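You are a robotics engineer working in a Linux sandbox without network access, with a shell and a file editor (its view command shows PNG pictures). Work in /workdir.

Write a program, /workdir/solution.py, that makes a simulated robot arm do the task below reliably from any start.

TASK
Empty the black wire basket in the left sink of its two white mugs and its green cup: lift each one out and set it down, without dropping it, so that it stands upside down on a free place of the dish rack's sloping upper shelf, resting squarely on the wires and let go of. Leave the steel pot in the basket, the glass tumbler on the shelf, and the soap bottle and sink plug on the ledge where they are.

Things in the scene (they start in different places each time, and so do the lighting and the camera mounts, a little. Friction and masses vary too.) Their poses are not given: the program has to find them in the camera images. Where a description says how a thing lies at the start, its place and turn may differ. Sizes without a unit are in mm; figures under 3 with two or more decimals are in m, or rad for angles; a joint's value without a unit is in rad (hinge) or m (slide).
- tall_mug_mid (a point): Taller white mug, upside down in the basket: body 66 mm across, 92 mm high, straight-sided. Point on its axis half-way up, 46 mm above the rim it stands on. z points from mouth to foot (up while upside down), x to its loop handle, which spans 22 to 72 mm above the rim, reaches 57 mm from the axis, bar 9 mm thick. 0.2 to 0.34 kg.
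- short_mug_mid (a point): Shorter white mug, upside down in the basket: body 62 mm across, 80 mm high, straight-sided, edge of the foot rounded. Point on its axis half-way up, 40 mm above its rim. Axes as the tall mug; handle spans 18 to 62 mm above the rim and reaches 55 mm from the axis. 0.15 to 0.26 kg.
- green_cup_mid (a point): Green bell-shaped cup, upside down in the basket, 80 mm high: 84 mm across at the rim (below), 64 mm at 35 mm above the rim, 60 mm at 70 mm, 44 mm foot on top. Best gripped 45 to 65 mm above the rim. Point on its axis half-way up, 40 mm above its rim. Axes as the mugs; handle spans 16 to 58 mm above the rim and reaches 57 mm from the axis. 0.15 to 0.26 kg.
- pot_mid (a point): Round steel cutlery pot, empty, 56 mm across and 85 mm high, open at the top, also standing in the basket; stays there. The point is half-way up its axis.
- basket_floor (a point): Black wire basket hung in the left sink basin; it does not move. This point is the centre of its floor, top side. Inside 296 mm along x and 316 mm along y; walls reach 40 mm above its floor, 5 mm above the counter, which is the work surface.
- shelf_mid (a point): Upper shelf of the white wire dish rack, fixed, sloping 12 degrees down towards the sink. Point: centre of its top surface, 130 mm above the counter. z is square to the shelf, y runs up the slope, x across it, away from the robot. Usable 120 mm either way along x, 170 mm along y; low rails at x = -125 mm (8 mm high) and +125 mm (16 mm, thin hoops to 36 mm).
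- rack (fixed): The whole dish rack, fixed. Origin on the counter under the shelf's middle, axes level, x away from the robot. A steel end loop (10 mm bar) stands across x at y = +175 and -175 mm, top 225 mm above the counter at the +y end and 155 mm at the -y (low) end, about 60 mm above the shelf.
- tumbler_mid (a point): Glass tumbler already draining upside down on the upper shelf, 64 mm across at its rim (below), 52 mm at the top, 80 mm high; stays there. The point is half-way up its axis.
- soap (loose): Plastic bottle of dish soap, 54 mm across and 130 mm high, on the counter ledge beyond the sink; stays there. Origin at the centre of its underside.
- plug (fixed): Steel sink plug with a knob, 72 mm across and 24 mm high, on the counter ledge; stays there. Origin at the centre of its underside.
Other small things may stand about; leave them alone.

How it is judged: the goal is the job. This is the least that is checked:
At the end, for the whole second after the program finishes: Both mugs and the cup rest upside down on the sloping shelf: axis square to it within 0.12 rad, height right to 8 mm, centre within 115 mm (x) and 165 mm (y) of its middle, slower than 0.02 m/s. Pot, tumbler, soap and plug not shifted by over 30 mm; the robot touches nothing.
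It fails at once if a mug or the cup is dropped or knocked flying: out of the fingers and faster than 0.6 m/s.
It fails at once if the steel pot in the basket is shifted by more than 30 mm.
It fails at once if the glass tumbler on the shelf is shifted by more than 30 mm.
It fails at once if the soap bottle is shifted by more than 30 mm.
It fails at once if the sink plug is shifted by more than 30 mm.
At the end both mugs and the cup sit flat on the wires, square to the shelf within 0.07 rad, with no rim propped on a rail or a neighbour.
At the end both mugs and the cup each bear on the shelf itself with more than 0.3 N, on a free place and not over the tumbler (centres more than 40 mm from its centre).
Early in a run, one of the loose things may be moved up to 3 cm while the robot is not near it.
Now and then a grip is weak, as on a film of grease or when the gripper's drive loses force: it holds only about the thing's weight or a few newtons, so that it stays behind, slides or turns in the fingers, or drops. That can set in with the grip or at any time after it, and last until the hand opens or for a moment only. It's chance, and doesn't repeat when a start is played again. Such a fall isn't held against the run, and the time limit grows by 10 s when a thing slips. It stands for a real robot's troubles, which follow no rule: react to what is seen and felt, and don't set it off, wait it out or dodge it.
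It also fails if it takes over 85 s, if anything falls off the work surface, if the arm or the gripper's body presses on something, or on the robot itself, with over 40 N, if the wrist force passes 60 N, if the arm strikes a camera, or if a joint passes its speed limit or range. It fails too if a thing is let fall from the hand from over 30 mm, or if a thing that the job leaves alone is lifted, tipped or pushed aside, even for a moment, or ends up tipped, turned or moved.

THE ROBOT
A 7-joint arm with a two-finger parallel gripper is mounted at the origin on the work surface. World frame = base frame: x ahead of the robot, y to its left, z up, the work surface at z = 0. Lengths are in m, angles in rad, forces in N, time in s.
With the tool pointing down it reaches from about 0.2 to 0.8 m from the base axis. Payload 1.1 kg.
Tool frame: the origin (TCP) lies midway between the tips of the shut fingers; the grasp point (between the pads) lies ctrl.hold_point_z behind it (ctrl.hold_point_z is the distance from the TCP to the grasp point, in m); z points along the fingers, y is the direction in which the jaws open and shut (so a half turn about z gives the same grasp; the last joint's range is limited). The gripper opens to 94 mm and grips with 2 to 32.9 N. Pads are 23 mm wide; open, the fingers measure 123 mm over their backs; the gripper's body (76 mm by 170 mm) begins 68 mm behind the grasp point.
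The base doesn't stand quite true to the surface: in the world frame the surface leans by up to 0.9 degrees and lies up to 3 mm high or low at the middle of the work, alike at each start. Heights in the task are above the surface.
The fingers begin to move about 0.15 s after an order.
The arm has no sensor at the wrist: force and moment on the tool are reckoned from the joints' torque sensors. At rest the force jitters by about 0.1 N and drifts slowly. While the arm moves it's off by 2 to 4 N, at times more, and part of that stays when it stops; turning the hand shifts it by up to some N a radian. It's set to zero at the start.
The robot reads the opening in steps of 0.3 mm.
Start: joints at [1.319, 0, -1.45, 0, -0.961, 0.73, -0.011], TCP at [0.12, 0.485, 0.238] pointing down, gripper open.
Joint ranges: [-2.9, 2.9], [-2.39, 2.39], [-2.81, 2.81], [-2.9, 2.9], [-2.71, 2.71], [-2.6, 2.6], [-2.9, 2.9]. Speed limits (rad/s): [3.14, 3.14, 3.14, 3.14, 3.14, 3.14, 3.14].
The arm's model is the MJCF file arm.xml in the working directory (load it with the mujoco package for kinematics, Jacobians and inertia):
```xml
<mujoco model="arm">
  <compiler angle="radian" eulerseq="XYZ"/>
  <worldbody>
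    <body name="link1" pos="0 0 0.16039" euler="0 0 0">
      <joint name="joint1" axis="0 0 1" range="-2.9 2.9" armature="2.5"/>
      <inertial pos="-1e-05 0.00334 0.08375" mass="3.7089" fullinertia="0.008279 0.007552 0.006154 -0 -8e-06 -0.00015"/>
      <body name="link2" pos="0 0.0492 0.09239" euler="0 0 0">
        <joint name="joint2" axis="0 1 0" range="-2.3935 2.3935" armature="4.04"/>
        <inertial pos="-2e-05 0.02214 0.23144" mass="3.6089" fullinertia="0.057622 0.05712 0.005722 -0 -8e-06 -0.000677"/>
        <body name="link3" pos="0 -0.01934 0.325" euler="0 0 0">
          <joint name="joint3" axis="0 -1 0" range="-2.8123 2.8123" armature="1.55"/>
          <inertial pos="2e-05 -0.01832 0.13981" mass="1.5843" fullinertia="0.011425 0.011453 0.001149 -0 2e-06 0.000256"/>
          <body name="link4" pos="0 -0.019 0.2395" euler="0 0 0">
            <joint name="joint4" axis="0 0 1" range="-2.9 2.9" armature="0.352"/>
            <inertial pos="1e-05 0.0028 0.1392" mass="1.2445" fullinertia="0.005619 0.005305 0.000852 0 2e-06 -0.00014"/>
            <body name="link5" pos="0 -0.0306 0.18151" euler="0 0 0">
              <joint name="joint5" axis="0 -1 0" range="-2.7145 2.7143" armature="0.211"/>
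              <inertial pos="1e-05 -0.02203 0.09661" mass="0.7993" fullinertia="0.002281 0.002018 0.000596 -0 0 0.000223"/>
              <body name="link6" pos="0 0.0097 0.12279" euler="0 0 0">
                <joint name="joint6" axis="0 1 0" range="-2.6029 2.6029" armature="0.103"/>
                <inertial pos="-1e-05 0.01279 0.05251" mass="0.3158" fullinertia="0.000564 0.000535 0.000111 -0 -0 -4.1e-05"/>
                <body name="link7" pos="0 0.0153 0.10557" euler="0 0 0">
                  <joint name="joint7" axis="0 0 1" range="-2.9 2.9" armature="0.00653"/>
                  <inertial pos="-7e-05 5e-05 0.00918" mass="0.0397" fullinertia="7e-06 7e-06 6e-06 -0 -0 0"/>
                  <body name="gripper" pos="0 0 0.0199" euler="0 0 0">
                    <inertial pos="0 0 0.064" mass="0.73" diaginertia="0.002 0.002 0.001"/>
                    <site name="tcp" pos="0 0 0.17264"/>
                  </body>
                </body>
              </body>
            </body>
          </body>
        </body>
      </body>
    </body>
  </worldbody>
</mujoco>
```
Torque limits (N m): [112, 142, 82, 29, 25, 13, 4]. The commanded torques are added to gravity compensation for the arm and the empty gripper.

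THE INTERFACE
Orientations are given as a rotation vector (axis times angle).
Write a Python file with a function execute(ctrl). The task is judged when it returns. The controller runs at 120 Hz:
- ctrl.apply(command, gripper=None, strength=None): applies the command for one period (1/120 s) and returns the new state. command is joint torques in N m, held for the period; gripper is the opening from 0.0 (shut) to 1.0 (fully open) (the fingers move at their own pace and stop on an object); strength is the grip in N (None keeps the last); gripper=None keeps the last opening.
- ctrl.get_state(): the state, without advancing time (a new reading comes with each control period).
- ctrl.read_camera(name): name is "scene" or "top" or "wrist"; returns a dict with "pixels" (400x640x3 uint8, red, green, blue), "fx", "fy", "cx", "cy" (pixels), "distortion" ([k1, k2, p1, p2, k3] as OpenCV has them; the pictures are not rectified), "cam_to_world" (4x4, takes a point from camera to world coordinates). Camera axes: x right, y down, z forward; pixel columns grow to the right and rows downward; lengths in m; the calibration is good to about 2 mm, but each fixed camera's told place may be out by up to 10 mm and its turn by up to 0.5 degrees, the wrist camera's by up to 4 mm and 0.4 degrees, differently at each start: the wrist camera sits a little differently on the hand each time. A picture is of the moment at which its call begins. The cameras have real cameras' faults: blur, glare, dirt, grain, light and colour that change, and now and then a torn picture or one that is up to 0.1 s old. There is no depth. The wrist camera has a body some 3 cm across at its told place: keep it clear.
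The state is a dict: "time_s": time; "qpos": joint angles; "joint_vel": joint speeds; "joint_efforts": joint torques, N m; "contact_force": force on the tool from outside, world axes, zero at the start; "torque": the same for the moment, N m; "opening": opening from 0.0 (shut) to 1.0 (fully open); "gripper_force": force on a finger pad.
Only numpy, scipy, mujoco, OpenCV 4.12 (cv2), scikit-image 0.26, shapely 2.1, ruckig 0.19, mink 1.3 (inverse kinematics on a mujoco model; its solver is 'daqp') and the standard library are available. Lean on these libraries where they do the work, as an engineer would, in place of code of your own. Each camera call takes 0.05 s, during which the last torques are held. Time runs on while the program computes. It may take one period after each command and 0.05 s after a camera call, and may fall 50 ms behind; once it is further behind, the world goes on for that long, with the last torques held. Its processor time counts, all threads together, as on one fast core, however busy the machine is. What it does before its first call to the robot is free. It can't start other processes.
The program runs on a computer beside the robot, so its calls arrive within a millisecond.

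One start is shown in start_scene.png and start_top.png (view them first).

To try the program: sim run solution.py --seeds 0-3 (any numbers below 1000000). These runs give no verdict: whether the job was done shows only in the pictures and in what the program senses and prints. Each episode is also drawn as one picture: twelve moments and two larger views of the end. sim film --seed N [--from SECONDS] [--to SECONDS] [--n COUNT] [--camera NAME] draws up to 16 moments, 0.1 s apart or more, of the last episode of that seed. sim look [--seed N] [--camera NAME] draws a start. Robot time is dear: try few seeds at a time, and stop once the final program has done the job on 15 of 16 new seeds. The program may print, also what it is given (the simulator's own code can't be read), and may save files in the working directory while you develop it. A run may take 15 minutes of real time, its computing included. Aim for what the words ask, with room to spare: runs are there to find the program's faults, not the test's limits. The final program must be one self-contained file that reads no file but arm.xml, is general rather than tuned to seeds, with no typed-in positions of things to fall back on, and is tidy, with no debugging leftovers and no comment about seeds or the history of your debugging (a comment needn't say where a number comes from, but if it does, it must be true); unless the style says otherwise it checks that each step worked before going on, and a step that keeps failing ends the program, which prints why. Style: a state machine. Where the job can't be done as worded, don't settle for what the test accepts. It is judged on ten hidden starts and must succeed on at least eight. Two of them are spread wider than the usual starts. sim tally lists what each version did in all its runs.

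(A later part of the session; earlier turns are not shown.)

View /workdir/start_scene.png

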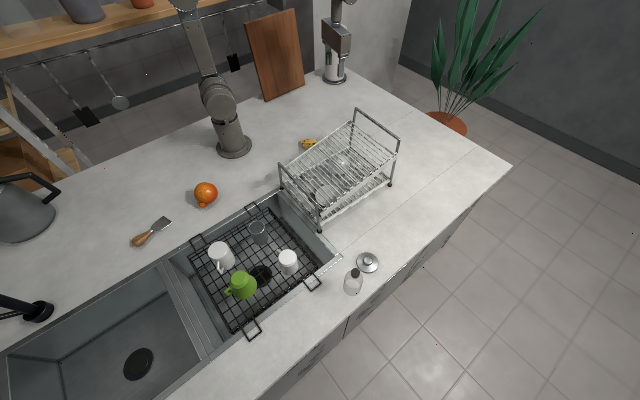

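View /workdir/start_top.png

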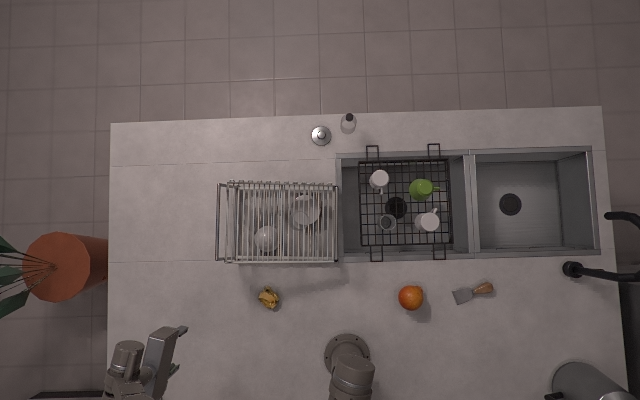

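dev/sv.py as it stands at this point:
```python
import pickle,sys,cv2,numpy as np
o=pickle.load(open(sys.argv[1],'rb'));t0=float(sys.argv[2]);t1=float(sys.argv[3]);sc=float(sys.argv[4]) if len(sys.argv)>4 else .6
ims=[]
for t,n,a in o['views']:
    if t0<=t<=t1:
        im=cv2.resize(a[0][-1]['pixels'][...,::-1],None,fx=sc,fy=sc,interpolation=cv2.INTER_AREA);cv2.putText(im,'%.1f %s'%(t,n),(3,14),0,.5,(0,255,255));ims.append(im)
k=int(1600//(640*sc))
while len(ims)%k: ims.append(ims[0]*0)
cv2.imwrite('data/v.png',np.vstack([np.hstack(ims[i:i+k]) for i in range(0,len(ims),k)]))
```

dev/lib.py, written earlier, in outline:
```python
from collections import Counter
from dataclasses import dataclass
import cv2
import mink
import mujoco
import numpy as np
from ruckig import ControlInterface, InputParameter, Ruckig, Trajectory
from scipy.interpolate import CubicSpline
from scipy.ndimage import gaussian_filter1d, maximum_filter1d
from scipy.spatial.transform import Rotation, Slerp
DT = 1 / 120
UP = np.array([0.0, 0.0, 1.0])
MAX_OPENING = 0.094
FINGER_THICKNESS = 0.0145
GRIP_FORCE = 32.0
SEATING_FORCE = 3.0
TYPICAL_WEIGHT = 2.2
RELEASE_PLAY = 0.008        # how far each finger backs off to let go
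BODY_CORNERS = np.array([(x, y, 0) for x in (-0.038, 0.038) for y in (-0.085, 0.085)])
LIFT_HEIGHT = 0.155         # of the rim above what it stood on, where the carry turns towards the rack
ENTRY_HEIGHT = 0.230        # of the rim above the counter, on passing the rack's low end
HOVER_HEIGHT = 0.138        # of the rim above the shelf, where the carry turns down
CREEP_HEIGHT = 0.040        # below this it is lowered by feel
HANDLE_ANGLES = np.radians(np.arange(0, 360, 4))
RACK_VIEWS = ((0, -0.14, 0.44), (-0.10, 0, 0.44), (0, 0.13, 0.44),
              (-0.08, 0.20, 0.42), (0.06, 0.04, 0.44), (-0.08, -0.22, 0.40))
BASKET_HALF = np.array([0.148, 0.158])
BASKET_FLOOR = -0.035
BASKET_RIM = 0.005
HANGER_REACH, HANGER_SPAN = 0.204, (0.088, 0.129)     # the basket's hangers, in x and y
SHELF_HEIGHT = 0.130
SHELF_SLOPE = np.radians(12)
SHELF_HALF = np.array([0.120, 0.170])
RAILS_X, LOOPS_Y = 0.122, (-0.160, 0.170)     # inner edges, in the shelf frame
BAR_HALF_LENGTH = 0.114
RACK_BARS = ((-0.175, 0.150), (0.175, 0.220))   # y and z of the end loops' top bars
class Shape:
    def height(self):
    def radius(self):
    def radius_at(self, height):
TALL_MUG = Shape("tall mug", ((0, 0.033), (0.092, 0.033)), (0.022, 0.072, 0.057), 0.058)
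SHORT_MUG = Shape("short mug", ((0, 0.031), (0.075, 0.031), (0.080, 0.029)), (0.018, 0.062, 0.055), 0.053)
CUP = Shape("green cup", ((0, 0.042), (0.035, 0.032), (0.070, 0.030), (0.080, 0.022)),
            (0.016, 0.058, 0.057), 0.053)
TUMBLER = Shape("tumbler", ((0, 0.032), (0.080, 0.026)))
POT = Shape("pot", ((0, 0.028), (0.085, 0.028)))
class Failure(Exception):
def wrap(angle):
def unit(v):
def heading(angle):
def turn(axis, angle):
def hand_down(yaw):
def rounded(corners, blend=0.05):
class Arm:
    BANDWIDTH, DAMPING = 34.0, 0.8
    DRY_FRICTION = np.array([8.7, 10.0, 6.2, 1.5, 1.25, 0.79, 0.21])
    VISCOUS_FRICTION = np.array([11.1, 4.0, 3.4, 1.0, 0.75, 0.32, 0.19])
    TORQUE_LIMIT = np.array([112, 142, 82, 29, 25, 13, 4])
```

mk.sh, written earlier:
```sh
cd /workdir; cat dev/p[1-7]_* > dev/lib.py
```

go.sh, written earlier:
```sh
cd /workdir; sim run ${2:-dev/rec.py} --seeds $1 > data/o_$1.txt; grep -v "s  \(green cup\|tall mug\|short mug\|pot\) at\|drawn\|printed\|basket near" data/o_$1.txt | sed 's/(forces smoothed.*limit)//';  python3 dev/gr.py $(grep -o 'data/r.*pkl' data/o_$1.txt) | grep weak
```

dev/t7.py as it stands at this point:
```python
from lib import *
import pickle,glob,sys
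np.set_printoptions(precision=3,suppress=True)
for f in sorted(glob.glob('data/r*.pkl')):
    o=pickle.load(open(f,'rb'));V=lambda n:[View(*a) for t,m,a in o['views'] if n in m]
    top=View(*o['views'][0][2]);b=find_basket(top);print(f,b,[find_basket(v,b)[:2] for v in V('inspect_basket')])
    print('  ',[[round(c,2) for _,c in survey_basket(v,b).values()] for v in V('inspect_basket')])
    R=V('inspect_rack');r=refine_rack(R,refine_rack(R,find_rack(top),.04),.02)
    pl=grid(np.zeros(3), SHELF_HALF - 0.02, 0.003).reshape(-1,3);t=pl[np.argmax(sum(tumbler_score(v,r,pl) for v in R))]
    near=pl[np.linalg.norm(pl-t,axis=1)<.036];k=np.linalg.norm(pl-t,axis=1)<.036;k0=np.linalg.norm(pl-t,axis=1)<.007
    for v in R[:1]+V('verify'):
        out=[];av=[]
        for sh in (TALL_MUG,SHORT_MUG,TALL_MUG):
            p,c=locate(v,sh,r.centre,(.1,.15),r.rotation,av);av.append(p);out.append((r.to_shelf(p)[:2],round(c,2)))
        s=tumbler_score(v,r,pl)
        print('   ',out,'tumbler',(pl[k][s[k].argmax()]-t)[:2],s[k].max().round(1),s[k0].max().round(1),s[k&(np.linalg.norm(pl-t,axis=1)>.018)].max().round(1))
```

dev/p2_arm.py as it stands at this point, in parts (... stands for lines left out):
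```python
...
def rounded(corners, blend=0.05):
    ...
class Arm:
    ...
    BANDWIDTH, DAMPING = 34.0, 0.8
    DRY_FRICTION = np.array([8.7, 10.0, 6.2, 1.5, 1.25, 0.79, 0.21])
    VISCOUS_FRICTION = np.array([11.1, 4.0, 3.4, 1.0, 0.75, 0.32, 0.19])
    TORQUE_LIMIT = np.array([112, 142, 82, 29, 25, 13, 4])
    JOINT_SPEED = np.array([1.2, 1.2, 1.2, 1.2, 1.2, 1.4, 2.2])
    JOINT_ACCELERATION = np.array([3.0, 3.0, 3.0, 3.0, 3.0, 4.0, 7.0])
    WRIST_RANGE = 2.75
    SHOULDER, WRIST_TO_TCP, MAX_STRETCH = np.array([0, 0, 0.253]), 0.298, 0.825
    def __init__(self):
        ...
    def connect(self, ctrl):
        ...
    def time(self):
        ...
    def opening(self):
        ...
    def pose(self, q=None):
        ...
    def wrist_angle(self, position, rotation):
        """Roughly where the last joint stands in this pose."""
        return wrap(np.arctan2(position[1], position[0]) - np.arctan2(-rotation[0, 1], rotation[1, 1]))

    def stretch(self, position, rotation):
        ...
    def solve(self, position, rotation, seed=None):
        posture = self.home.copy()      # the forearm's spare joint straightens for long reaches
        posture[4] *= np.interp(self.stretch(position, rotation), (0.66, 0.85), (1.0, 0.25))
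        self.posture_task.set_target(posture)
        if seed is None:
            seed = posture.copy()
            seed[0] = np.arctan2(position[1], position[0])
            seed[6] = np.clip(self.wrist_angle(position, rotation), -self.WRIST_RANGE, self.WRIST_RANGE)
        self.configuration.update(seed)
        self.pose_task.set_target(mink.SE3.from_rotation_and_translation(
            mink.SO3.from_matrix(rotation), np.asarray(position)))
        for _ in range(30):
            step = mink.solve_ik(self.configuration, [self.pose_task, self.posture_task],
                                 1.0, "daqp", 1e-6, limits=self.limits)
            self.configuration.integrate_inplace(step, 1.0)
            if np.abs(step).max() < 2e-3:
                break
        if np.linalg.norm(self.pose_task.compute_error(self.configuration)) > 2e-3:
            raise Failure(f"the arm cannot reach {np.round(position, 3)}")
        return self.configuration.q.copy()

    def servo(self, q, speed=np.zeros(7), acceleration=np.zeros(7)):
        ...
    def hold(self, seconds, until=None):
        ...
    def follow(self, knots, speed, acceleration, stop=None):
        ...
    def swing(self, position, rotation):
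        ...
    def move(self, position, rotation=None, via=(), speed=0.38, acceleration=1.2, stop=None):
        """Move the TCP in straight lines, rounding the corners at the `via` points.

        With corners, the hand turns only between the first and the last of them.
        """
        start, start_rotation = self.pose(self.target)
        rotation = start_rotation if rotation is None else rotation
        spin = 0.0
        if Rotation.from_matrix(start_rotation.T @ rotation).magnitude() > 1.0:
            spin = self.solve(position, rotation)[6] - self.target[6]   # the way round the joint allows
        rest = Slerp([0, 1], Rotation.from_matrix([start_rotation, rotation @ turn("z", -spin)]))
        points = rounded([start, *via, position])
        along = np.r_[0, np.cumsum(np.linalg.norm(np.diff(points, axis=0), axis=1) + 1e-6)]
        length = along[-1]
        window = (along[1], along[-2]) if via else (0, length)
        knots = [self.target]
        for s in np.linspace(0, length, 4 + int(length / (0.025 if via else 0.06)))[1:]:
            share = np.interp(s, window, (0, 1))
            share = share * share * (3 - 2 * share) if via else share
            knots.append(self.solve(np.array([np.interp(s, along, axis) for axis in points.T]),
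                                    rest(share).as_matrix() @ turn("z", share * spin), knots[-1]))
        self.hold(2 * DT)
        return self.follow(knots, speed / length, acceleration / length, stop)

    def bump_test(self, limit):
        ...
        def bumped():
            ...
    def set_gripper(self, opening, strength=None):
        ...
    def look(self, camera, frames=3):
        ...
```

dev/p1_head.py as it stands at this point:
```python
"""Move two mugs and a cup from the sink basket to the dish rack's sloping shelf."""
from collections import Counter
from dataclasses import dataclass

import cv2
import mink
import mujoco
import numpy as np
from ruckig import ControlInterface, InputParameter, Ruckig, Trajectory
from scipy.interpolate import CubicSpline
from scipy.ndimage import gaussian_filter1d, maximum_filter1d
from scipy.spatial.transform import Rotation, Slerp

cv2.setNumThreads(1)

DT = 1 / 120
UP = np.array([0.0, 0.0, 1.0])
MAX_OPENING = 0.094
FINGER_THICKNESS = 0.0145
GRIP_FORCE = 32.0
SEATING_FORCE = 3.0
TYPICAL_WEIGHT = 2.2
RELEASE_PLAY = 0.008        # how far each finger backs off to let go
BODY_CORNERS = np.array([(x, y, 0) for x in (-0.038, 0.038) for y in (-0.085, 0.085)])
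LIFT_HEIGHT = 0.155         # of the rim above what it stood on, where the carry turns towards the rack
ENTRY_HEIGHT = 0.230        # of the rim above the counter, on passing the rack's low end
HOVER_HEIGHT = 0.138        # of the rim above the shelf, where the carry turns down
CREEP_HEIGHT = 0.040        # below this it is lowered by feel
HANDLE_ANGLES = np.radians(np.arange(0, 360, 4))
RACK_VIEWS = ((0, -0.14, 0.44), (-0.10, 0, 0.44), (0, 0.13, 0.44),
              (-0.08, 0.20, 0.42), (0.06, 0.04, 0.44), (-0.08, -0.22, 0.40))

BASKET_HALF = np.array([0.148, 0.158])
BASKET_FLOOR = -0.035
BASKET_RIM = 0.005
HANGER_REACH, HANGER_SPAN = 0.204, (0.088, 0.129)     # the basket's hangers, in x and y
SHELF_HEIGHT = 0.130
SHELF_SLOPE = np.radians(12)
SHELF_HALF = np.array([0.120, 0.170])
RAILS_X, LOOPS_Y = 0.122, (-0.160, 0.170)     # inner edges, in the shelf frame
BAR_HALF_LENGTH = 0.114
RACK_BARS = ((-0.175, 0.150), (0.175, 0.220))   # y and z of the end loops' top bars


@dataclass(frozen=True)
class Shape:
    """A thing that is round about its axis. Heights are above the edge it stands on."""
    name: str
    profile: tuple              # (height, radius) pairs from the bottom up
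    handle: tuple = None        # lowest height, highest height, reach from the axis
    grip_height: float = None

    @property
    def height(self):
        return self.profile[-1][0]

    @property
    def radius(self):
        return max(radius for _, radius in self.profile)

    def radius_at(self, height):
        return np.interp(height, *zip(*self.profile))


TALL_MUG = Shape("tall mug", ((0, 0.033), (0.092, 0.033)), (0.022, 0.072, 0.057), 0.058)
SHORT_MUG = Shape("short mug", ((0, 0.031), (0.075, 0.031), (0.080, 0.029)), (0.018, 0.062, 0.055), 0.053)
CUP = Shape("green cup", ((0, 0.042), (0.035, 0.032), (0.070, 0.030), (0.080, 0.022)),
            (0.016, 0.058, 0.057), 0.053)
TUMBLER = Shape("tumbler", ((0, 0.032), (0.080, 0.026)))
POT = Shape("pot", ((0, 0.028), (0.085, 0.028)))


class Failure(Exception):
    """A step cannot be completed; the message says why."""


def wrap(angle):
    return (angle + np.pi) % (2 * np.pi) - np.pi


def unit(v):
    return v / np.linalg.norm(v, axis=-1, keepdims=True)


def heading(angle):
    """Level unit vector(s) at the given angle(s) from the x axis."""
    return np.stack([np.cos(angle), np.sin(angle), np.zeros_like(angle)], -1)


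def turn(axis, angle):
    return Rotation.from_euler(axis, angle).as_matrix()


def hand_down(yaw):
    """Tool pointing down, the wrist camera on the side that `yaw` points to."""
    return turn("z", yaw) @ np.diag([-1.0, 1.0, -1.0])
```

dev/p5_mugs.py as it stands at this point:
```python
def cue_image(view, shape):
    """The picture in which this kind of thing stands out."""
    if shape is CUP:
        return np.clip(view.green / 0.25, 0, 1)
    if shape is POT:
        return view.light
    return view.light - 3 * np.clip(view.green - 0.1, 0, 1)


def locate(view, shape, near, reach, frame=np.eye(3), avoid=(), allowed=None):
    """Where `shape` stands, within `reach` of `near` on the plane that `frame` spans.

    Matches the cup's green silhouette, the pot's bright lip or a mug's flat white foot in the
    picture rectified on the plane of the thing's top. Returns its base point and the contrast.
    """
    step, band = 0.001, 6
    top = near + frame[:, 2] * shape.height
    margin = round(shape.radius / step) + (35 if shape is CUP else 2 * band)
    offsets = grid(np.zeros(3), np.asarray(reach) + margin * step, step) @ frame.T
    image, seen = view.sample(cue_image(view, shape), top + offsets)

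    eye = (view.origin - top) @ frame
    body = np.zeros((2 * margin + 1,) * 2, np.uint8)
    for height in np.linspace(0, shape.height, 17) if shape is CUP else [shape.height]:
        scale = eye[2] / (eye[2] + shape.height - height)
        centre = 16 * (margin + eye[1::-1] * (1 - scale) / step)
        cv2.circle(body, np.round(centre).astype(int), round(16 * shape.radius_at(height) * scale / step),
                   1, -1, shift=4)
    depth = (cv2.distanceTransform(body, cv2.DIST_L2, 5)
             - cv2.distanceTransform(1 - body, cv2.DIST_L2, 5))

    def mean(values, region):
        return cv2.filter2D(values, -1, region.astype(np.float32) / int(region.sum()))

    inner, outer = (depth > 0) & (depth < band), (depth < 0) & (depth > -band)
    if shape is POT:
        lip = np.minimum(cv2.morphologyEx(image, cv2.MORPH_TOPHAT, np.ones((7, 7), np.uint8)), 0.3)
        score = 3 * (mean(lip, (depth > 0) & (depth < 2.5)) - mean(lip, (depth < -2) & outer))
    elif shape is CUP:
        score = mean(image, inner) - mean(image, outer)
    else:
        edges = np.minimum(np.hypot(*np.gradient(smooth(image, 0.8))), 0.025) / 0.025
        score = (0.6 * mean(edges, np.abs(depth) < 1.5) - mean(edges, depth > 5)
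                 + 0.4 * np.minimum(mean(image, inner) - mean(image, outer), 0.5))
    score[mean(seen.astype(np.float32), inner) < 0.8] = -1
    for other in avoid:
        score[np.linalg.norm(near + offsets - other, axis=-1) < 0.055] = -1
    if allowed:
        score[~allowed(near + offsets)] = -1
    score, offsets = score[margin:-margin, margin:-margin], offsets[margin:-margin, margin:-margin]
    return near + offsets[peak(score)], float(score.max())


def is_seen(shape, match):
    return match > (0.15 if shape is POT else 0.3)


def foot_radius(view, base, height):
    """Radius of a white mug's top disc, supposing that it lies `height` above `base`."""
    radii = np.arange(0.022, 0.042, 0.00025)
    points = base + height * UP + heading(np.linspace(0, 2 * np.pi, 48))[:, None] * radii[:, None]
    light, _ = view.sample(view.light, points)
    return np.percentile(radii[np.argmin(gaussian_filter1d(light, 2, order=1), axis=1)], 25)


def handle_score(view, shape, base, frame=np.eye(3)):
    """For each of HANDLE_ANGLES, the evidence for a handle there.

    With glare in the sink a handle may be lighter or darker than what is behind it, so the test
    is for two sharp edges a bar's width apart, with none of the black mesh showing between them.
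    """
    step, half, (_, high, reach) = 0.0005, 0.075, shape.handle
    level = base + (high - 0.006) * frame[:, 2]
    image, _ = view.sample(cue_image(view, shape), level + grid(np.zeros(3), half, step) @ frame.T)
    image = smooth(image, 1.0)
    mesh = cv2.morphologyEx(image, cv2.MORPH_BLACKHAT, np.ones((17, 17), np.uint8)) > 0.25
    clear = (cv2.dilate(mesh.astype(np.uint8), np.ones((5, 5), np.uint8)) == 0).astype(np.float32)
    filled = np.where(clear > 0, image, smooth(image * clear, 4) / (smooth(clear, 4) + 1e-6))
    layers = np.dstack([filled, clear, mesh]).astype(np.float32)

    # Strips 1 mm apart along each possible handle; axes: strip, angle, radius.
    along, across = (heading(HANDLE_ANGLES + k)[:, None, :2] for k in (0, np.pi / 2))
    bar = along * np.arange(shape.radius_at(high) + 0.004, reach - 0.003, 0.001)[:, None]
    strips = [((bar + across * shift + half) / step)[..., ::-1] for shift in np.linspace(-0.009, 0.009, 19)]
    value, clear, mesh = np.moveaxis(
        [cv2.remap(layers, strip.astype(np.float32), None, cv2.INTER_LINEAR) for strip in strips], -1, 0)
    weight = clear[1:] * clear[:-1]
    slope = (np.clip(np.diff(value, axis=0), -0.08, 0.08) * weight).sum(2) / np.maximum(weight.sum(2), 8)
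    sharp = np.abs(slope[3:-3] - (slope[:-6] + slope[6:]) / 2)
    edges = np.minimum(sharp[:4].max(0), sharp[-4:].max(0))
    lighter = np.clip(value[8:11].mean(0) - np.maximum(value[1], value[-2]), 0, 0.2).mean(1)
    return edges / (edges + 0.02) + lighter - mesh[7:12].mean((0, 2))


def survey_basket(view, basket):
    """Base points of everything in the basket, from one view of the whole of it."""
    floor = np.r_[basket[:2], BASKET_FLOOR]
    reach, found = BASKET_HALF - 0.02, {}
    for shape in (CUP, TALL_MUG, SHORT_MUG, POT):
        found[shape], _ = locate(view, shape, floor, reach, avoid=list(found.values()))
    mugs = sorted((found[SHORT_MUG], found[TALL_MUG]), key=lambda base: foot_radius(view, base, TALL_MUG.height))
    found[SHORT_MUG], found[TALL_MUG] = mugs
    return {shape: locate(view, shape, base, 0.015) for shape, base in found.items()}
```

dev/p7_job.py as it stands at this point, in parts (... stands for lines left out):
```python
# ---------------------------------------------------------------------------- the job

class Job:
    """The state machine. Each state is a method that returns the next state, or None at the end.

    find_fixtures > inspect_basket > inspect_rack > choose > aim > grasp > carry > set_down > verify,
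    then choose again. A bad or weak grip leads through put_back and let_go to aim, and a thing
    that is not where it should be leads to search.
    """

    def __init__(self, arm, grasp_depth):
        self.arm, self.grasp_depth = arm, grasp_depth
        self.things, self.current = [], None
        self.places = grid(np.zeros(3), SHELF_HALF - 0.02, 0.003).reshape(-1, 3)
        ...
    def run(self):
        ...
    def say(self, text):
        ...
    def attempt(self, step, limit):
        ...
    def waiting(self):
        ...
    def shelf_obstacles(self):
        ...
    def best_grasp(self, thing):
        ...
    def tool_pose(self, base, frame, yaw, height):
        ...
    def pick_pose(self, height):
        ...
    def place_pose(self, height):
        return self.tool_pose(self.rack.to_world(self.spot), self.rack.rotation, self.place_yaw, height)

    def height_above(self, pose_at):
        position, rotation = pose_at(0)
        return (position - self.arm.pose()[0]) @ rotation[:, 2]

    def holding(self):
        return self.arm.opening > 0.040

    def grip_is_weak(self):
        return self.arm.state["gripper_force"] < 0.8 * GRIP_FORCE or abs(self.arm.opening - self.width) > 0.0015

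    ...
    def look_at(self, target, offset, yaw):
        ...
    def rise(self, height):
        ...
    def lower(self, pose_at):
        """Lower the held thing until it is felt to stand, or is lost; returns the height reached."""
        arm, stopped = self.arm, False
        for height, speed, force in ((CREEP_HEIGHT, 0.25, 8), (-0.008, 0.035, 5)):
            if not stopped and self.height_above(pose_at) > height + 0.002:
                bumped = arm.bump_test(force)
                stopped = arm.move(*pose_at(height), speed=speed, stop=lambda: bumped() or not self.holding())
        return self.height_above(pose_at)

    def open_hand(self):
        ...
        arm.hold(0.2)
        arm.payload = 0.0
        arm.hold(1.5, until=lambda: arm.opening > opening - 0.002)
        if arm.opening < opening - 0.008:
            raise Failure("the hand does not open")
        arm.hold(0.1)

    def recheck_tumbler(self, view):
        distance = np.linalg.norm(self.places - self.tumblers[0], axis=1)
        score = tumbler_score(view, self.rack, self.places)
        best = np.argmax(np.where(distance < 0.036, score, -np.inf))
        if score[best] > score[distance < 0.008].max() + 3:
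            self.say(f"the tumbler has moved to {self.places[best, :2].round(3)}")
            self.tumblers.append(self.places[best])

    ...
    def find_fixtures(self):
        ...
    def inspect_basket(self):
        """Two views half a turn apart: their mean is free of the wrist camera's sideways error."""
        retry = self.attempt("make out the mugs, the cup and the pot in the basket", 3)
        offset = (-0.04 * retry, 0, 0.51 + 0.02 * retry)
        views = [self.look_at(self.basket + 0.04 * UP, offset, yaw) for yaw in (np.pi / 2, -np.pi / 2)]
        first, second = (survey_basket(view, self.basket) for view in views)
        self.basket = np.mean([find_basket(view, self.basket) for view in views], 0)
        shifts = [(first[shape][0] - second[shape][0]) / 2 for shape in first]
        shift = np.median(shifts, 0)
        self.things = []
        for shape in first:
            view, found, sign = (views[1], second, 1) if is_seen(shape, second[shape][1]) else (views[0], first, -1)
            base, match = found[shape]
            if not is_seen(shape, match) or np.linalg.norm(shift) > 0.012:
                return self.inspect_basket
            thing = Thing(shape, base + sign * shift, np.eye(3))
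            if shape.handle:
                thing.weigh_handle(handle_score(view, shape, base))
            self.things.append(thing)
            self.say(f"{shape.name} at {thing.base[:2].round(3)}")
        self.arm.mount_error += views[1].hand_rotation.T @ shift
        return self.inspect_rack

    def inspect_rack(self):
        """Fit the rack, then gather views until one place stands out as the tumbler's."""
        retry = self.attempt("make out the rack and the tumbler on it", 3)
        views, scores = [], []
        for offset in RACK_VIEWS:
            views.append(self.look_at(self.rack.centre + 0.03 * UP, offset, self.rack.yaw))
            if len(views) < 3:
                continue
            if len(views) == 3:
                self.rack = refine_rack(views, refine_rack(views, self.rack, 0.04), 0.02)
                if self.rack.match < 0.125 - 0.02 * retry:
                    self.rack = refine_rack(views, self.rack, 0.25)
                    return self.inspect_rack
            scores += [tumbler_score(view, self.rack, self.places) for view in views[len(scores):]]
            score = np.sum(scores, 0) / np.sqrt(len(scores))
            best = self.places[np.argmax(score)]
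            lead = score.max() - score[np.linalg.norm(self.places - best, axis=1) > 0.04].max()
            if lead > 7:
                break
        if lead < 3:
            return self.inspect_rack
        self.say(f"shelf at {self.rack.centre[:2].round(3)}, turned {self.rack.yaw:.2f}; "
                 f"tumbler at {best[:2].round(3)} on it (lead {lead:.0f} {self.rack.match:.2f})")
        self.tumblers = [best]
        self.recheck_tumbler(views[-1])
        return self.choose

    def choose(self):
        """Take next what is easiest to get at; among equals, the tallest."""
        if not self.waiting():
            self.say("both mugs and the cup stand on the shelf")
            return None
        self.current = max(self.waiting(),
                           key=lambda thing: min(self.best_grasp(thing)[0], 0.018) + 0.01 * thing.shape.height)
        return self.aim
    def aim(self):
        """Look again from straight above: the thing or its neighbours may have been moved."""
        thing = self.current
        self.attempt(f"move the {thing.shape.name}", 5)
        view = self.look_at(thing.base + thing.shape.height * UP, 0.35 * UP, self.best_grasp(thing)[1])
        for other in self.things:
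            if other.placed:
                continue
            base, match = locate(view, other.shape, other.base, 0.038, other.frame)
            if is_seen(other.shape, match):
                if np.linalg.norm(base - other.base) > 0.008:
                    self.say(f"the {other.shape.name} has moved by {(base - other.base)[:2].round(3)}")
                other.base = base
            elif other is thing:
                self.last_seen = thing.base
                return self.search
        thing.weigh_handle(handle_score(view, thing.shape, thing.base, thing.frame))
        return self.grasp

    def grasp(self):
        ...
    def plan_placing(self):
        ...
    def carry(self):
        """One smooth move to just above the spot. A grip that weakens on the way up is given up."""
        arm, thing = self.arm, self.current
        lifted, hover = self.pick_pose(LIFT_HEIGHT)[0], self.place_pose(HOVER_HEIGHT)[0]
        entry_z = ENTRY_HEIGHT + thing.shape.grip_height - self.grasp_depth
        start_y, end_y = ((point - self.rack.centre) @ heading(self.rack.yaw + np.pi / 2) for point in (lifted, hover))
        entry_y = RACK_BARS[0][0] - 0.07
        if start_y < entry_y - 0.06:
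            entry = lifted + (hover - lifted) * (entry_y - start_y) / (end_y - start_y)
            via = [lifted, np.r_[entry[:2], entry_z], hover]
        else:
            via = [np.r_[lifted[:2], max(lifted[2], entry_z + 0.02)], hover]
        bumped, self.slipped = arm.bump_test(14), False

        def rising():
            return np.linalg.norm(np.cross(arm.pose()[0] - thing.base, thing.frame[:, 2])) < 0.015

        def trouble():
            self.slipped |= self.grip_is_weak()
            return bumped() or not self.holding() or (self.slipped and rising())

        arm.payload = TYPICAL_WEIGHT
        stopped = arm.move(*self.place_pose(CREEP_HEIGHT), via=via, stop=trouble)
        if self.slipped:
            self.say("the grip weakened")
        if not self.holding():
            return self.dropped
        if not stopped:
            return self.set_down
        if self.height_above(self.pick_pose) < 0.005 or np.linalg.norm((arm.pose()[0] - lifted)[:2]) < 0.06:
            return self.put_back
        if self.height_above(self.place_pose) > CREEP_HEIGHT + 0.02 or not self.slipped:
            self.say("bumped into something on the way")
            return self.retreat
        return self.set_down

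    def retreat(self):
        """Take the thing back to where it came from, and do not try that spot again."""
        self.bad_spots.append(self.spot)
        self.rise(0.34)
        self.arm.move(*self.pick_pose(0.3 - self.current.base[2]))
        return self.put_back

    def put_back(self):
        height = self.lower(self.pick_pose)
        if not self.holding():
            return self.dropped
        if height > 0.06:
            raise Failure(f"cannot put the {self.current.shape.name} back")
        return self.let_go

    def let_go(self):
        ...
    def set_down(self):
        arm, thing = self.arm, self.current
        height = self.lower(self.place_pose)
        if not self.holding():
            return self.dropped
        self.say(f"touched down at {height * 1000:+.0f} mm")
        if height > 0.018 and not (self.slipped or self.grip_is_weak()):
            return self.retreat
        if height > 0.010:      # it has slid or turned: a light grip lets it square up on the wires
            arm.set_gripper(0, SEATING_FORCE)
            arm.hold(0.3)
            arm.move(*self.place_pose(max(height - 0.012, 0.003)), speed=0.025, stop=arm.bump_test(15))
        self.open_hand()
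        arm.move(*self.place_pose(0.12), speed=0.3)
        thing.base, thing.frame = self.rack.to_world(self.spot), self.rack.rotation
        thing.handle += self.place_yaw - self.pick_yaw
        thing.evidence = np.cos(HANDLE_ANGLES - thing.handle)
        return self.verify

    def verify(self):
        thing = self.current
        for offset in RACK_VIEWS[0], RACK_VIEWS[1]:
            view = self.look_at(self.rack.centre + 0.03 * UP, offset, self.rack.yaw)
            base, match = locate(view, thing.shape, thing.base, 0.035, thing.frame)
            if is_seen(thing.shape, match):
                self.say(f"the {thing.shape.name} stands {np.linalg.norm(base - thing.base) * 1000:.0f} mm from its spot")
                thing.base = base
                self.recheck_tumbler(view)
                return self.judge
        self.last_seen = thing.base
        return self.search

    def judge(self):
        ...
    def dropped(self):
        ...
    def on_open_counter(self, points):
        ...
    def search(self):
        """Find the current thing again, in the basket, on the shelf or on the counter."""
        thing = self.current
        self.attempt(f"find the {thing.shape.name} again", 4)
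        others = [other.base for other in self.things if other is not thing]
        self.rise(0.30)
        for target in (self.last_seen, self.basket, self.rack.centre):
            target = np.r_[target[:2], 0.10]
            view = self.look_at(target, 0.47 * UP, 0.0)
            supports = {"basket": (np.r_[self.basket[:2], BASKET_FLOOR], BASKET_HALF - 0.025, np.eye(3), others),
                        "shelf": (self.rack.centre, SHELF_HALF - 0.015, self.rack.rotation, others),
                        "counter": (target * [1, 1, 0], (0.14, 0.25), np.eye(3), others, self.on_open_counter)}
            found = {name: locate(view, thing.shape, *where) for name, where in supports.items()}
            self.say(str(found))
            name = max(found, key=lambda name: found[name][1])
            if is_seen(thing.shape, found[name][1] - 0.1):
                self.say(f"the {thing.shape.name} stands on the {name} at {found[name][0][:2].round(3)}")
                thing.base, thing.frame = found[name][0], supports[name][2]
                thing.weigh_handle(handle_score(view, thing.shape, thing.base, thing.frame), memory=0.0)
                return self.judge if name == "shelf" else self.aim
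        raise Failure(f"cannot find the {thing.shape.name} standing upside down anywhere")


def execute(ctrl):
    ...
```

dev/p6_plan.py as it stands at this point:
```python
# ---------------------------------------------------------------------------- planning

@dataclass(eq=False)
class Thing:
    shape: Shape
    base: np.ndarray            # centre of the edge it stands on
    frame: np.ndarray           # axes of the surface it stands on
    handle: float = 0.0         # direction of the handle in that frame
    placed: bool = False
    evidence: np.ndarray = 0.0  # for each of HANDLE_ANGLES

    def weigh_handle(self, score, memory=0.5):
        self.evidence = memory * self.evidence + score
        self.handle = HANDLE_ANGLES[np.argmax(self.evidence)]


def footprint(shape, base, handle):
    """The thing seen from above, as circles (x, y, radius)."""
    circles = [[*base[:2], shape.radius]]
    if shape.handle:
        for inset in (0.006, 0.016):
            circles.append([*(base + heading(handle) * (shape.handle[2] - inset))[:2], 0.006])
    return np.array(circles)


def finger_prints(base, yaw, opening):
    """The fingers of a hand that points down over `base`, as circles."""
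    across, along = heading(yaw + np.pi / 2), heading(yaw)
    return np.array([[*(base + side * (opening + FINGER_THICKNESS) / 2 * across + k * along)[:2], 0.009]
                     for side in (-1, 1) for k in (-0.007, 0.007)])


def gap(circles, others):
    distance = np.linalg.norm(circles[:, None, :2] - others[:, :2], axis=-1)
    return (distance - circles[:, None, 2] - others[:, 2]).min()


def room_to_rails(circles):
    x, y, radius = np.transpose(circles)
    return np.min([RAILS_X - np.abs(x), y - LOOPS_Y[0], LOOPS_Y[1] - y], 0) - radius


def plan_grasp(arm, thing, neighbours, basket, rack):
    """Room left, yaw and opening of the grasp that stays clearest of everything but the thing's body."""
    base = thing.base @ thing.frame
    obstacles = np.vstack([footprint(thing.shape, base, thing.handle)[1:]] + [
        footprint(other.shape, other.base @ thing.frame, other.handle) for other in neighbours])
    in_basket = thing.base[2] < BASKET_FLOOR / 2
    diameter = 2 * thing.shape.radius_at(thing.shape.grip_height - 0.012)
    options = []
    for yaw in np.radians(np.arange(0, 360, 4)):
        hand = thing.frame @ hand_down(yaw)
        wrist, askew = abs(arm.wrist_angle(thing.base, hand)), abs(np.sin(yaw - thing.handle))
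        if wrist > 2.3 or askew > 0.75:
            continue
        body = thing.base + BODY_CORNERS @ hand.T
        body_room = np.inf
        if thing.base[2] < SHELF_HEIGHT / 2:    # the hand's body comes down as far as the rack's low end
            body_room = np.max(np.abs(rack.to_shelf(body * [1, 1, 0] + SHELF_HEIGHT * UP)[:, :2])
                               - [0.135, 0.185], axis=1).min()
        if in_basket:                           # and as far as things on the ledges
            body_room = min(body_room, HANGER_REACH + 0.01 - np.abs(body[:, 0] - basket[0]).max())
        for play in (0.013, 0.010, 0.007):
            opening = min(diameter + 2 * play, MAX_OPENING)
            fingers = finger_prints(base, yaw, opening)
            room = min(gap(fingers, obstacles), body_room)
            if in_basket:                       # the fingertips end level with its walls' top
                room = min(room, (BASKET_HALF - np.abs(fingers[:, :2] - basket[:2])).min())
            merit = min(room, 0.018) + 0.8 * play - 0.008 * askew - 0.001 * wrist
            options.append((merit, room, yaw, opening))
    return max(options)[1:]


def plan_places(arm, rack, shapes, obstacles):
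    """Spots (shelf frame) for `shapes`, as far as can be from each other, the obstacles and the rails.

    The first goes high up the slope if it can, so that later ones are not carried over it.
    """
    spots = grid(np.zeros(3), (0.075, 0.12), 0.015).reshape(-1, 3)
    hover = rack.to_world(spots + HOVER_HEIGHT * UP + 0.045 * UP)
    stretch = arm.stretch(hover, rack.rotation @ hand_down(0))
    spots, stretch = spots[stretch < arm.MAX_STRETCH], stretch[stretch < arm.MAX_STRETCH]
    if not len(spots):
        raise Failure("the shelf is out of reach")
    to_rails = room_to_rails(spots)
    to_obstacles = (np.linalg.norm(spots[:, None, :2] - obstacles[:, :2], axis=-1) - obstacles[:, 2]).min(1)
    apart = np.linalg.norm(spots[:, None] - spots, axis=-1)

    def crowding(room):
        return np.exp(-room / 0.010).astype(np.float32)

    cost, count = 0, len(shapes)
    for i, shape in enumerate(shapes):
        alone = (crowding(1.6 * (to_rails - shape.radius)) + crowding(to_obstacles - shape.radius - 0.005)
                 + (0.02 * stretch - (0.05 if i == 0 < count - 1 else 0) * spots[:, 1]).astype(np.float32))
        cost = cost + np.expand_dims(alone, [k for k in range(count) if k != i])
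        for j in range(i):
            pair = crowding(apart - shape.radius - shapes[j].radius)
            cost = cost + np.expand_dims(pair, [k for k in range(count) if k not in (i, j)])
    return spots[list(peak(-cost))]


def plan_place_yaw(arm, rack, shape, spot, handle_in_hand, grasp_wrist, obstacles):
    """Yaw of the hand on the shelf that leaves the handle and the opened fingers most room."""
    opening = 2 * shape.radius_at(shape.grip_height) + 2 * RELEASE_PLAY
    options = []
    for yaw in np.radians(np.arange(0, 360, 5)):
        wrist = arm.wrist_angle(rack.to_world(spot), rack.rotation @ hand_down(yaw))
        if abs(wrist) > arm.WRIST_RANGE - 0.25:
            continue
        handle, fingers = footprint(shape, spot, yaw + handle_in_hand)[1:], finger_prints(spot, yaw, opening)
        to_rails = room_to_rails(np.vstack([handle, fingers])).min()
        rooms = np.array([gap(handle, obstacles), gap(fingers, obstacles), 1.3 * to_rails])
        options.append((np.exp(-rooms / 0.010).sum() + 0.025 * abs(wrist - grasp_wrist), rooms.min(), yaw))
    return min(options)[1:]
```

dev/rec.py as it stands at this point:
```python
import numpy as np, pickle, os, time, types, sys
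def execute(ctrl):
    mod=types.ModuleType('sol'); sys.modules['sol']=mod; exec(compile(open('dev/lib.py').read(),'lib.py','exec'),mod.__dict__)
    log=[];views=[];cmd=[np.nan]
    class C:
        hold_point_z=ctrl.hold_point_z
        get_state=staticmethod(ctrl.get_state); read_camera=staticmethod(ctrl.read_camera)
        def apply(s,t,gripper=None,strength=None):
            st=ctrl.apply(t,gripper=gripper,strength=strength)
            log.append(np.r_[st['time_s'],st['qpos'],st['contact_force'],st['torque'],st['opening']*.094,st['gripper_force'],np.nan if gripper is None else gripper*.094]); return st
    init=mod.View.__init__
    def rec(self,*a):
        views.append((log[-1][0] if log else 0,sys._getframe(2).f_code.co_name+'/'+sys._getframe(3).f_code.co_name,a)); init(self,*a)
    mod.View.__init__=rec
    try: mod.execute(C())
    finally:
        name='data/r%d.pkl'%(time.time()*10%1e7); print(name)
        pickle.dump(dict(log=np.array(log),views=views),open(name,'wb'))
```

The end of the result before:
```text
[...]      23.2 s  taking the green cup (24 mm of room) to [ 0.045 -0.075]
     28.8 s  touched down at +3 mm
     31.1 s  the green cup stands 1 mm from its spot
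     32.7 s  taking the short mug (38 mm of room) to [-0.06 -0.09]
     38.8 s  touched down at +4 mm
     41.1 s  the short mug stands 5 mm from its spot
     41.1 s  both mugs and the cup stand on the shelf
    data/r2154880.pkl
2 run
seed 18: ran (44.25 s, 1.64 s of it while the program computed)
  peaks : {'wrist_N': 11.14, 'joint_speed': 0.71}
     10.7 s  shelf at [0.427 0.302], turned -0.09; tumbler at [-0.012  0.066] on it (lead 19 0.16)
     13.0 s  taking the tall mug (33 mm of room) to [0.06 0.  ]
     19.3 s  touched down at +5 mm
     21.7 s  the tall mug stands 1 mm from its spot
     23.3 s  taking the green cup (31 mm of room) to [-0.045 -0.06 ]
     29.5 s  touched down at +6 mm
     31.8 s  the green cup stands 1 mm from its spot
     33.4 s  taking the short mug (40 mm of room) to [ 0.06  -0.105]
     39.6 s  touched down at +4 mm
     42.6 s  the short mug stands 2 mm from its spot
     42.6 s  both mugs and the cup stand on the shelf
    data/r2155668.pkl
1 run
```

```bash
cd /workdir; grep "pot" data/o_14-15.txt data/o1.txt; python3 dev/sv.py data/r2154880.pkl 3 14 .8; cat > dev/t12.py <<'E'
from lib import *
import pickle,glob,sys
np.set_printoptions(precision=3,suppress=True)
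for f in sorted(glob.glob('data/r*.pkl')):
    o=pickle.load(open(f,'rb'));V=lambda n:[View(*a) for t,m,a in o['views'] if n in m]
    b=find_basket(View(*o['views'][0][2]));S=[survey_basket(v,b) for v in V('inspect_basket')];p=(S[0][POT][0]+S[1][POT][0])/2
    print(f,[round(s[POT][1],2) for s in S],[((q-p)[:2],round(c,2)) for q,c in (locate(v,POT,p,.038) for v in V('aim'))])
E
python3 dev/t12.py | sed 's/array//g'
```

View /workdir/data/v.png

```text
data/o_14-15.txt:      6.2 s  pot at [ 0.468 -0.165]
data/o_14-15.txt:     22.0 s  the tall mug stands 1 mm from its spot
data/o_14-15.txt:     32.0 s  the green cup stands 2 mm from its spot
data/o_14-15.txt:     43.7 s  the short mug stands 3 mm from its spot
data/o_14-15.txt:      6.2 s  pot at [ 0.464 -0.104]
data/o_14-15.txt:     12.9 s  the pot has moved by [0.038 0.034]
data/o_14-15.txt:     21.9 s  the tall mug stands 3 mm from its spot
data/o_14-15.txt:     31.1 s  the green cup stands 1 mm from its spot
data/o_14-15.txt:     41.1 s  the short mug stands 5 mm from its spot
data/o1.txt:      6.2 s  pot at [ 0.468 -0.165]
data/o1.txt:     25.3 s  the green cup stands 27 mm from its spot
data/o1.txt:     48.0 s  the short mug stands 19 mm from its spot
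data/o1.txt:      6.1 s  pot at [ 0.463 -0.104]
data/o1.txt:     21.8 s  the tall mug stands 3 mm from its spot
data/o1.txt:     30.8 s  the green cup stands 2 mm from its spot
data/o1.txt:     52.4 s  the short mug stands 4 mm from its spot
data/o1.txt:      6.2 s  pot at [ 0.584 -0.155]
data/o1.txt:     22.9 s  the tall mug stands 1 mm from its spot
data/o1.txt:     33.1 s  the short mug stands 2 mm from its spot
data/o1.txt:     43.5 s  the green cup stands 2 mm from its spot
data/o1.txt:      6.2 s  pot at [ 0.598 -0.324]
data/o1.txt:     22.1 s  the tall mug stands 2 mm from its spot
data/o1.txt:     32.4 s  the green cup stands 0 mm from its spot
data/o1.txt:     42.2 s  the short mug stands 0 mm from its spot
data/o1.txt:      6.1 s  pot at [ 0.451 -0.136]
data/o1.txt:      6.1 s  pot at [ 0.448 -0.094]
data/o1.txt:     21.7 s  the tall mug stands 1 mm from its spot
data/o1.txt:     31.6 s  the green cup stands 1 mm from its spot
data/o1.txt:     46.2 s  the short mug stands 3 mm from its spot
data/o1.txt:      6.2 s  pot at [ 0.445 -0.305]
data/o1.txt:     21.7 s  the tall mug stands 3 mm from its spot
data/o1.txt:     33.0 s  the green cup stands 0 mm from its spot
data/o1.txt:     42.9 s  the short mug stands 2 mm from its spot
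data/o1.txt:      6.1 s  pot at [ 0.47  -0.268]
data/o1.txt:     20.9 s  the green cup stands 2 mm from its spot
data/o1.txt:     30.6 s  the tall mug stands 0 mm from its spot
data/o1.txt:     32.0 s  the pot has moved by [ 0.029 -0.008]
data/o1.txt:     40.2 s  the short mug stands 1 mm from its spot
data/r2146228.pkl [0.41, 0.42] [(([-0.038, -0.038]), -1.0), (([-0.038, -0.038]), -1.0), (([0.001, 0.   ]), 0.3)]
data/r2147370.pkl [0.28, 0.33] [(([-0.005, -0.002]), 0.38), (([-0.037,  0.013]), 0.04), (([-0.038, -0.038]), -1.0)]
data/r2147413.pkl [0.48, 0.53] [(([-0.004, -0.001]), 0.49), (([-0.005, -0.001]), 0.53), (([-0.038, -0.038]), -1.0)]
data/r2147415.pkl [0.41, 0.39] [(([-0.026,  0.033]), 0.11), (([-0.001,  0.   ]), 0.35), (([0.001, 0.   ]), 0.45)]
data/r2147416.pkl [0.43, 0.46] [(([0.004, 0.   ]), 0.42), (([0.027, 0.015]), 0.1), (([0.002, 0.026]), 0.12)]
data/r2150312.pkl [0.42, 0.4] [(([ 0.001, -0.003]), 0.36), (([-0.001, -0.002]), 0.48), (([ 0.02 , -0.005]), 0.14)]
data/r2150329.pkl [0.41, 0.45] [(([ 0.028, -0.033]), 0.07), (([ 0.002, -0.001]), 0.47), (([-0.038, -0.038]), -1.0)]
data/r2151176.pkl [0.36, 0.34] [(([0.005, 0.003]), 0.21), (([0.002, 0.001]), 0.37), (([ 0.002, -0.004]), 0.37)]
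data/r2151196.pkl [0.44, 0.45] [(([ 0.027, -0.034]), 0.03), (([-0.004,  0.002]), 0.46), (([-0.027,  0.   ]), 0.1)]
data/r2151323.pkl [0.32, 0.4] [(([-0.038, -0.038]), -1.0), (([ 0.038, -0.032]), 0.07), (([-0.038, -0.038]), -1.0), (([-0.038, -0.038]), -1.0), (([-0.038, -0.038]), -1.0), (([-0.038, -0.038]), -1.0)]
data/r2151559.pkl [0.58, 0.6] []
data/r2151655.pkl [0.46, 0.43] [(([-0.001,  0.   ]), 0.53), (([-0.038, -0.038]), -1.0), (([-0.038, -0.038]), -1.0), (([-0.001,  0.001]), 0.5), (([-0.038, -0.038]), -1.0)]
data/r2152088.pkl [0.6, 0.54] [(([0.   , 0.002]), 0.52), (([-0.006,  0.026]), 0.13), (([0.   , 0.001]), 0.68)]
data/r2152091.pkl [0.43, 0.41] [(([-0.038, -0.038]), -1.0), (([0.001, 0.003]), 0.37), (([-0.038, -0.038]), -1.0), (([-0.038, -0.038]), -1.0)]
data/r2152176.pkl [0.5, 0.49] [(([-0.001, -0.001]), 0.42), (([ 0.002, -0.001]), 0.48), (([ 0.028, -0.01 ]), 0.17)]
data/r2154880.pkl [0.38, 0.42] [(([0.038, 0.038]), 0.15), (([ 0.038, -0.033]), 0.06), (([-0.038, -0.038]), -1.0)]
data/r2154935.pkl [0.48, 0.42] [(([0.023, 0.003]), 0.08), (([0.   , 0.001]), 0.45), (([-0.038, -0.038]), -1.0)]
data/r2155668.pkl [0.57, 0.59] [(([0.   , 0.003]), 0.09), (([0.038, 0.031]), 0.09), (([-0.002,  0.   ]), 0.5)]
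```

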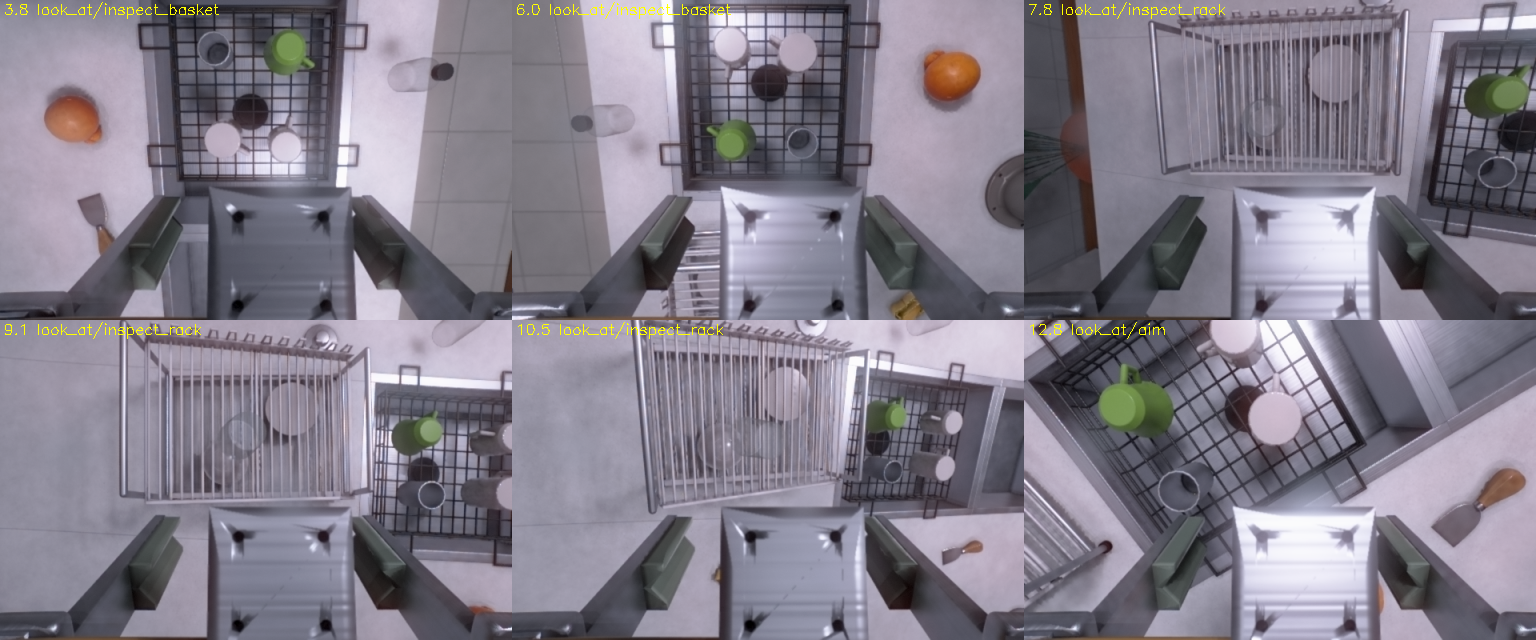

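```bash
cd /workdir; python3 - <<'E'
s=open('dev/p2_arm.py').read()
a=s.index("        spin = 0.0\n"); b=s.index("        rest = Slerp")
s=s[:a]+'''        spin = (self.wrist_angle(position, rotation) - self.wrist_angle(start, start_rotation)
                - azimuth(position) + azimuth(start))       # the way round that the last joint allows
'''+s[b:]
s=s.replace("wrap(np.arctan2(position[1], position[0]) - np","wrap(azimuth(position) - np").replace("seed[0] = np.arctan2(position[1], position[0])","seed[0] = azimuth(position)")
open('dev/p2_arm.py','w').write(s)
s=open('dev/p1_head.py').read()
s=s.replace("def heading","def azimuth(point):\n    return np.arctan2(point[1], point[0])\n\n\ndef heading")
open('dev/p1_head.py','w').write(s)
s=open('dev/p5_mugs.py').read()
s=s.replace('''    return match > (0.15 if shape is POT else 0.3)
''','''    return match > (0.2 if shape is POT else 0.3)


def in_full_view(view, shape, base):
    ring = base + shape.height * UP + shape.radius * heading(HANDLE_ANGLES)
    return view.sample(view.light, ring[None])[1].all()
''')
open('dev/p5_mugs.py','w').write(s)
s=open('dev/p7_job.py').read()
s=s.replace('''        self.recheck_tumbler(views[-1])
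        return self.choose
''','''        self.recheck_tumbler(views[-1])
        return self.recheck_basket

    def recheck_basket(self):
        """See whether anything in the basket has been moved while the hand was at the rack."""
        view = self.look_at(self.basket + 0.04 * UP, (-0.05, 0, 0.49), 0.0)
        for thing in self.things:
            if self.track(view, thing) and thing.shape.handle:
                thing.weigh_handle(handle_score(view, thing.shape, thing.base), memory=1.0, trust=0.5)
        return self.choose
''')
s=s.replace("thing.weigh_handle(handle_score(view, shape, base))","thing.weigh_handle(handle_score(view, shape, base), trust=0.5)")
s=s.replace('''    def recheck_tumbler''','''    def track(self, view, thing):
        """Update the place of `thing` if `view` shows it near where it was; returns whether it does."""
        if not in_full_view(view, thing.shape, thing.base):
            return False
        base, match = locate(view, thing.shape, thing.base, 0.036, thing.frame)
        if not is_seen(thing.shape, match):
            return False
        if np.linalg.norm(base - thing.base) > 0.010:
            self.say(f"the {thing.shape.name} has moved by {(base - thing.base)[:2].round(3)}")
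            thing.evidence *= 0.3
        thing.base = base
        return True

    def recheck_tumbler''')
a=s.index("        for other in self.things:\n            if other.placed:"); b=s.index("        thing.weigh_handle(handle_score(view, thing.shape, thing.base, thing.frame))")
s=s[:a]+'''        if not self.track(view, thing):
            self.last_seen = thing.base
            return self.search
        for other in self.things:
            if other is not thing and not other.placed:
                self.track(view, other)
'''+s[b:]
a=s.index("        if self.height_above(self.pick_pose) < 0.005"); b=s.index("    def retreat")
s=s[:a]+'''        if self.offset_from(self.place_pose) < 0.01 and self.height_above(self.place_pose) < MOST_SLIDE:
            return self.set_down
        if self.offset_from(self.pick_pose) < 0.07:
            return self.put_back
        return self.retreat

'''+s[b:]
s=s.replace('''        def rising():
            return np.linalg.norm(np.cross(arm.pose()[0] - thing.base, thing.frame[:, 2])) < 0.015

''','').replace("(self.slipped and rising())","(self.slipped and self.offset_from(self.pick_pose) < 0.015)")
s=s.replace('''    def holding(self):''','''    def offset_from(self, pose_at):
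        position, rotation = pose_at(0)
        return np.linalg.norm(np.cross(position - self.arm.pose()[0], rotation[:, 2]))

    def holding(self):''')
s=s.replace('''        self.bad_spots.append(self.spot)
''','''        self.say("bumped into something; going back")
        self.bad_spots.append(self.spot)
''')
s=s.replace('''        height = self.lower(self.pick_pose)
''','''        if self.offset_from(self.pick_pose) > 0.004:
            self.arm.move(*self.pick_pose(self.height_above(self.pick_pose)), stop=lambda: not self.holding())
        height = self.lower(self.pick_pose)
''').replace("if height > 0.06:","if height > MOST_SLIDE:")
s=s.replace('''        if height > 0.018 and not (self.slipped or self.grip_is_weak()):
            return self.retreat
        if height > 0.010: ''','''        if height > MOST_SLIDE:
            return self.retreat
        if height > 0.011: ''')
s=s.replace('''        arm, stopped = self.arm, False
''','''        arm, stopped = self.arm, not self.holding()
''')
s=s.replace("            self.say(str(found))\n","").replace('(lead {lead:.0f} {self.rack.match:.2f})")','(lead {lead:.0f}, bars {self.rack.match:.2f})")')
s=s.replace("bumped, self.slipped = arm.bump_test(14), False","bumped, slipped = arm.bump_test(14), False").replace("            self.slipped |=","            nonlocal slipped\n            slipped |=").replace("self.slipped","slipped")
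a=s.index("        for offset in RACK_VIEWS[0], RACK_VIEWS[1]:"); b=s.index("        self.last_seen = thing.base\n        return self.search\n\n    def judge")
s=s[:a]+'''        for offset in RACK_VIEWS[:2]:
            view = self.look_at(self.rack.centre + 0.03 * UP, offset, self.rack.yaw)
            base, match = locate(view, thing.shape, thing.base, 0.035, thing.frame)
            if is_seen(thing.shape, match):
                miss = np.linalg.norm(base - thing.base)
                self.say(f"the {thing.shape.name} stands {miss * 1000:.0f} mm from its spot")
                thing.base = base
                self.recheck_tumbler(view)
                return self.judge
'''+s[b:]
s=s.replace("inspect_rack > choose > aim > grasp > carry > set_down > verify,\n    then choose again. A bad or weak grip leads through put_back and let_go to aim, and a thing\n    that is not where it should be leads to search.","inspect_rack > recheck_basket, and then for each thing\n    choose > aim > grasp > carry > set_down > verify > judge. A bad or weak grip leads through\n    put_back and let_go to aim again, and a thing that is not where it should be leads to search.")
open('dev/p7_job.py','w').write(s)
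s=open('dev/p6_plan.py').read()
s=s.replace("score, memory=0.5):\n        self.evidence = memory * self.evidence + score","score, memory=0.6, trust=1.0):\n        self.evidence = memory * self.evidence + trust * score")
open('dev/p6_plan.py','w').write(s)
s=open('dev/p1_head.py').read()
s=s.replace("HANDLE_ANGLES =","MOST_SLIDE = 0.055          # a touch any higher is an obstacle, not a thing that slid in the fingers\nHANDLE_ANGLES =")
open('dev/p1_head.py','w').write(s)

s=open('dev/rec.py').read()
s=s.replace("            st=ctrl.apply(t,gripper=gripper,strength=strength)\n",'''            if F['open']>0: F['open']-=1; gripper=.8
            if F['soft']>0 and gripper==0: F['soft']-=1; strength=2
            st=dict(ctrl.apply(t,gripper=gripper,strength=strength))
            J=F.get('job')
            if J:
                h=J.height_above(J.pick_pose); n=F['n']
                if n==1 and h>.10 and not F['done']: F['done']=1; F['soft']=60; print('INJECT soft drive')
                if n==3 and not F['done']: F['done']=1; F['open']=24; print('INJECT let go at lift-off')
                if F['done'] and n==3 and F['open']==0 and st['opening']>.4 and F.setdefault('k',0)<60: F['k']+=1; st['opening']=.3 if F['k']>2 else st['opening']
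''')
s=s.replace("    init=mod.View","""    F=dict(open=0,soft=0,n=0)
    carry=mod.Job.carry
    def carry2(self):
        F['n']+=1;F['done']=0;F['job']=self
        if F['n']==5:
            print('INJECT hold 18 mm too high'); w=self.width; self.open_hand(); self.arm.move(*self.pick_pose(.018)); self.arm.set_gripper(0,32); self.arm.hold(.6); self.width=self.arm.opening
        r=carry(self);F['job']=None;return r
    mod.Job.carry=carry2
    init=mod.View""")
open('dev/inject.py','w').write(s)
E
sh dev/mk.sh; sh dev/go.sh 22 dev/inject.py
```

```text
seed 22: ran (26.07 s, 1.73 s of it while the program computed)
  peaks : {'wrist_N': 4.68, 'joint_speed': 0.7}
     10.8 s  shelf at [0.527 0.363], turned -0.02; tumbler at [ 0.012 -0.027] on it (lead 16, bars 0.17)
     14.7 s  taking the tall mug (22 mm of room) to [0.06  0.105]
    INJECT soft drive
     18.0 s  the grip weakened
     18.4 s  the tall mug has left the fingers
    Stopped: cannot find the tall mug standing upside down anywhere
    data/r2157027.pkl
1 run
data/r2157027.pkl 16.9-19.1 grip min 0.0 open 0.6..66.9 weak 17.83-19.12
```

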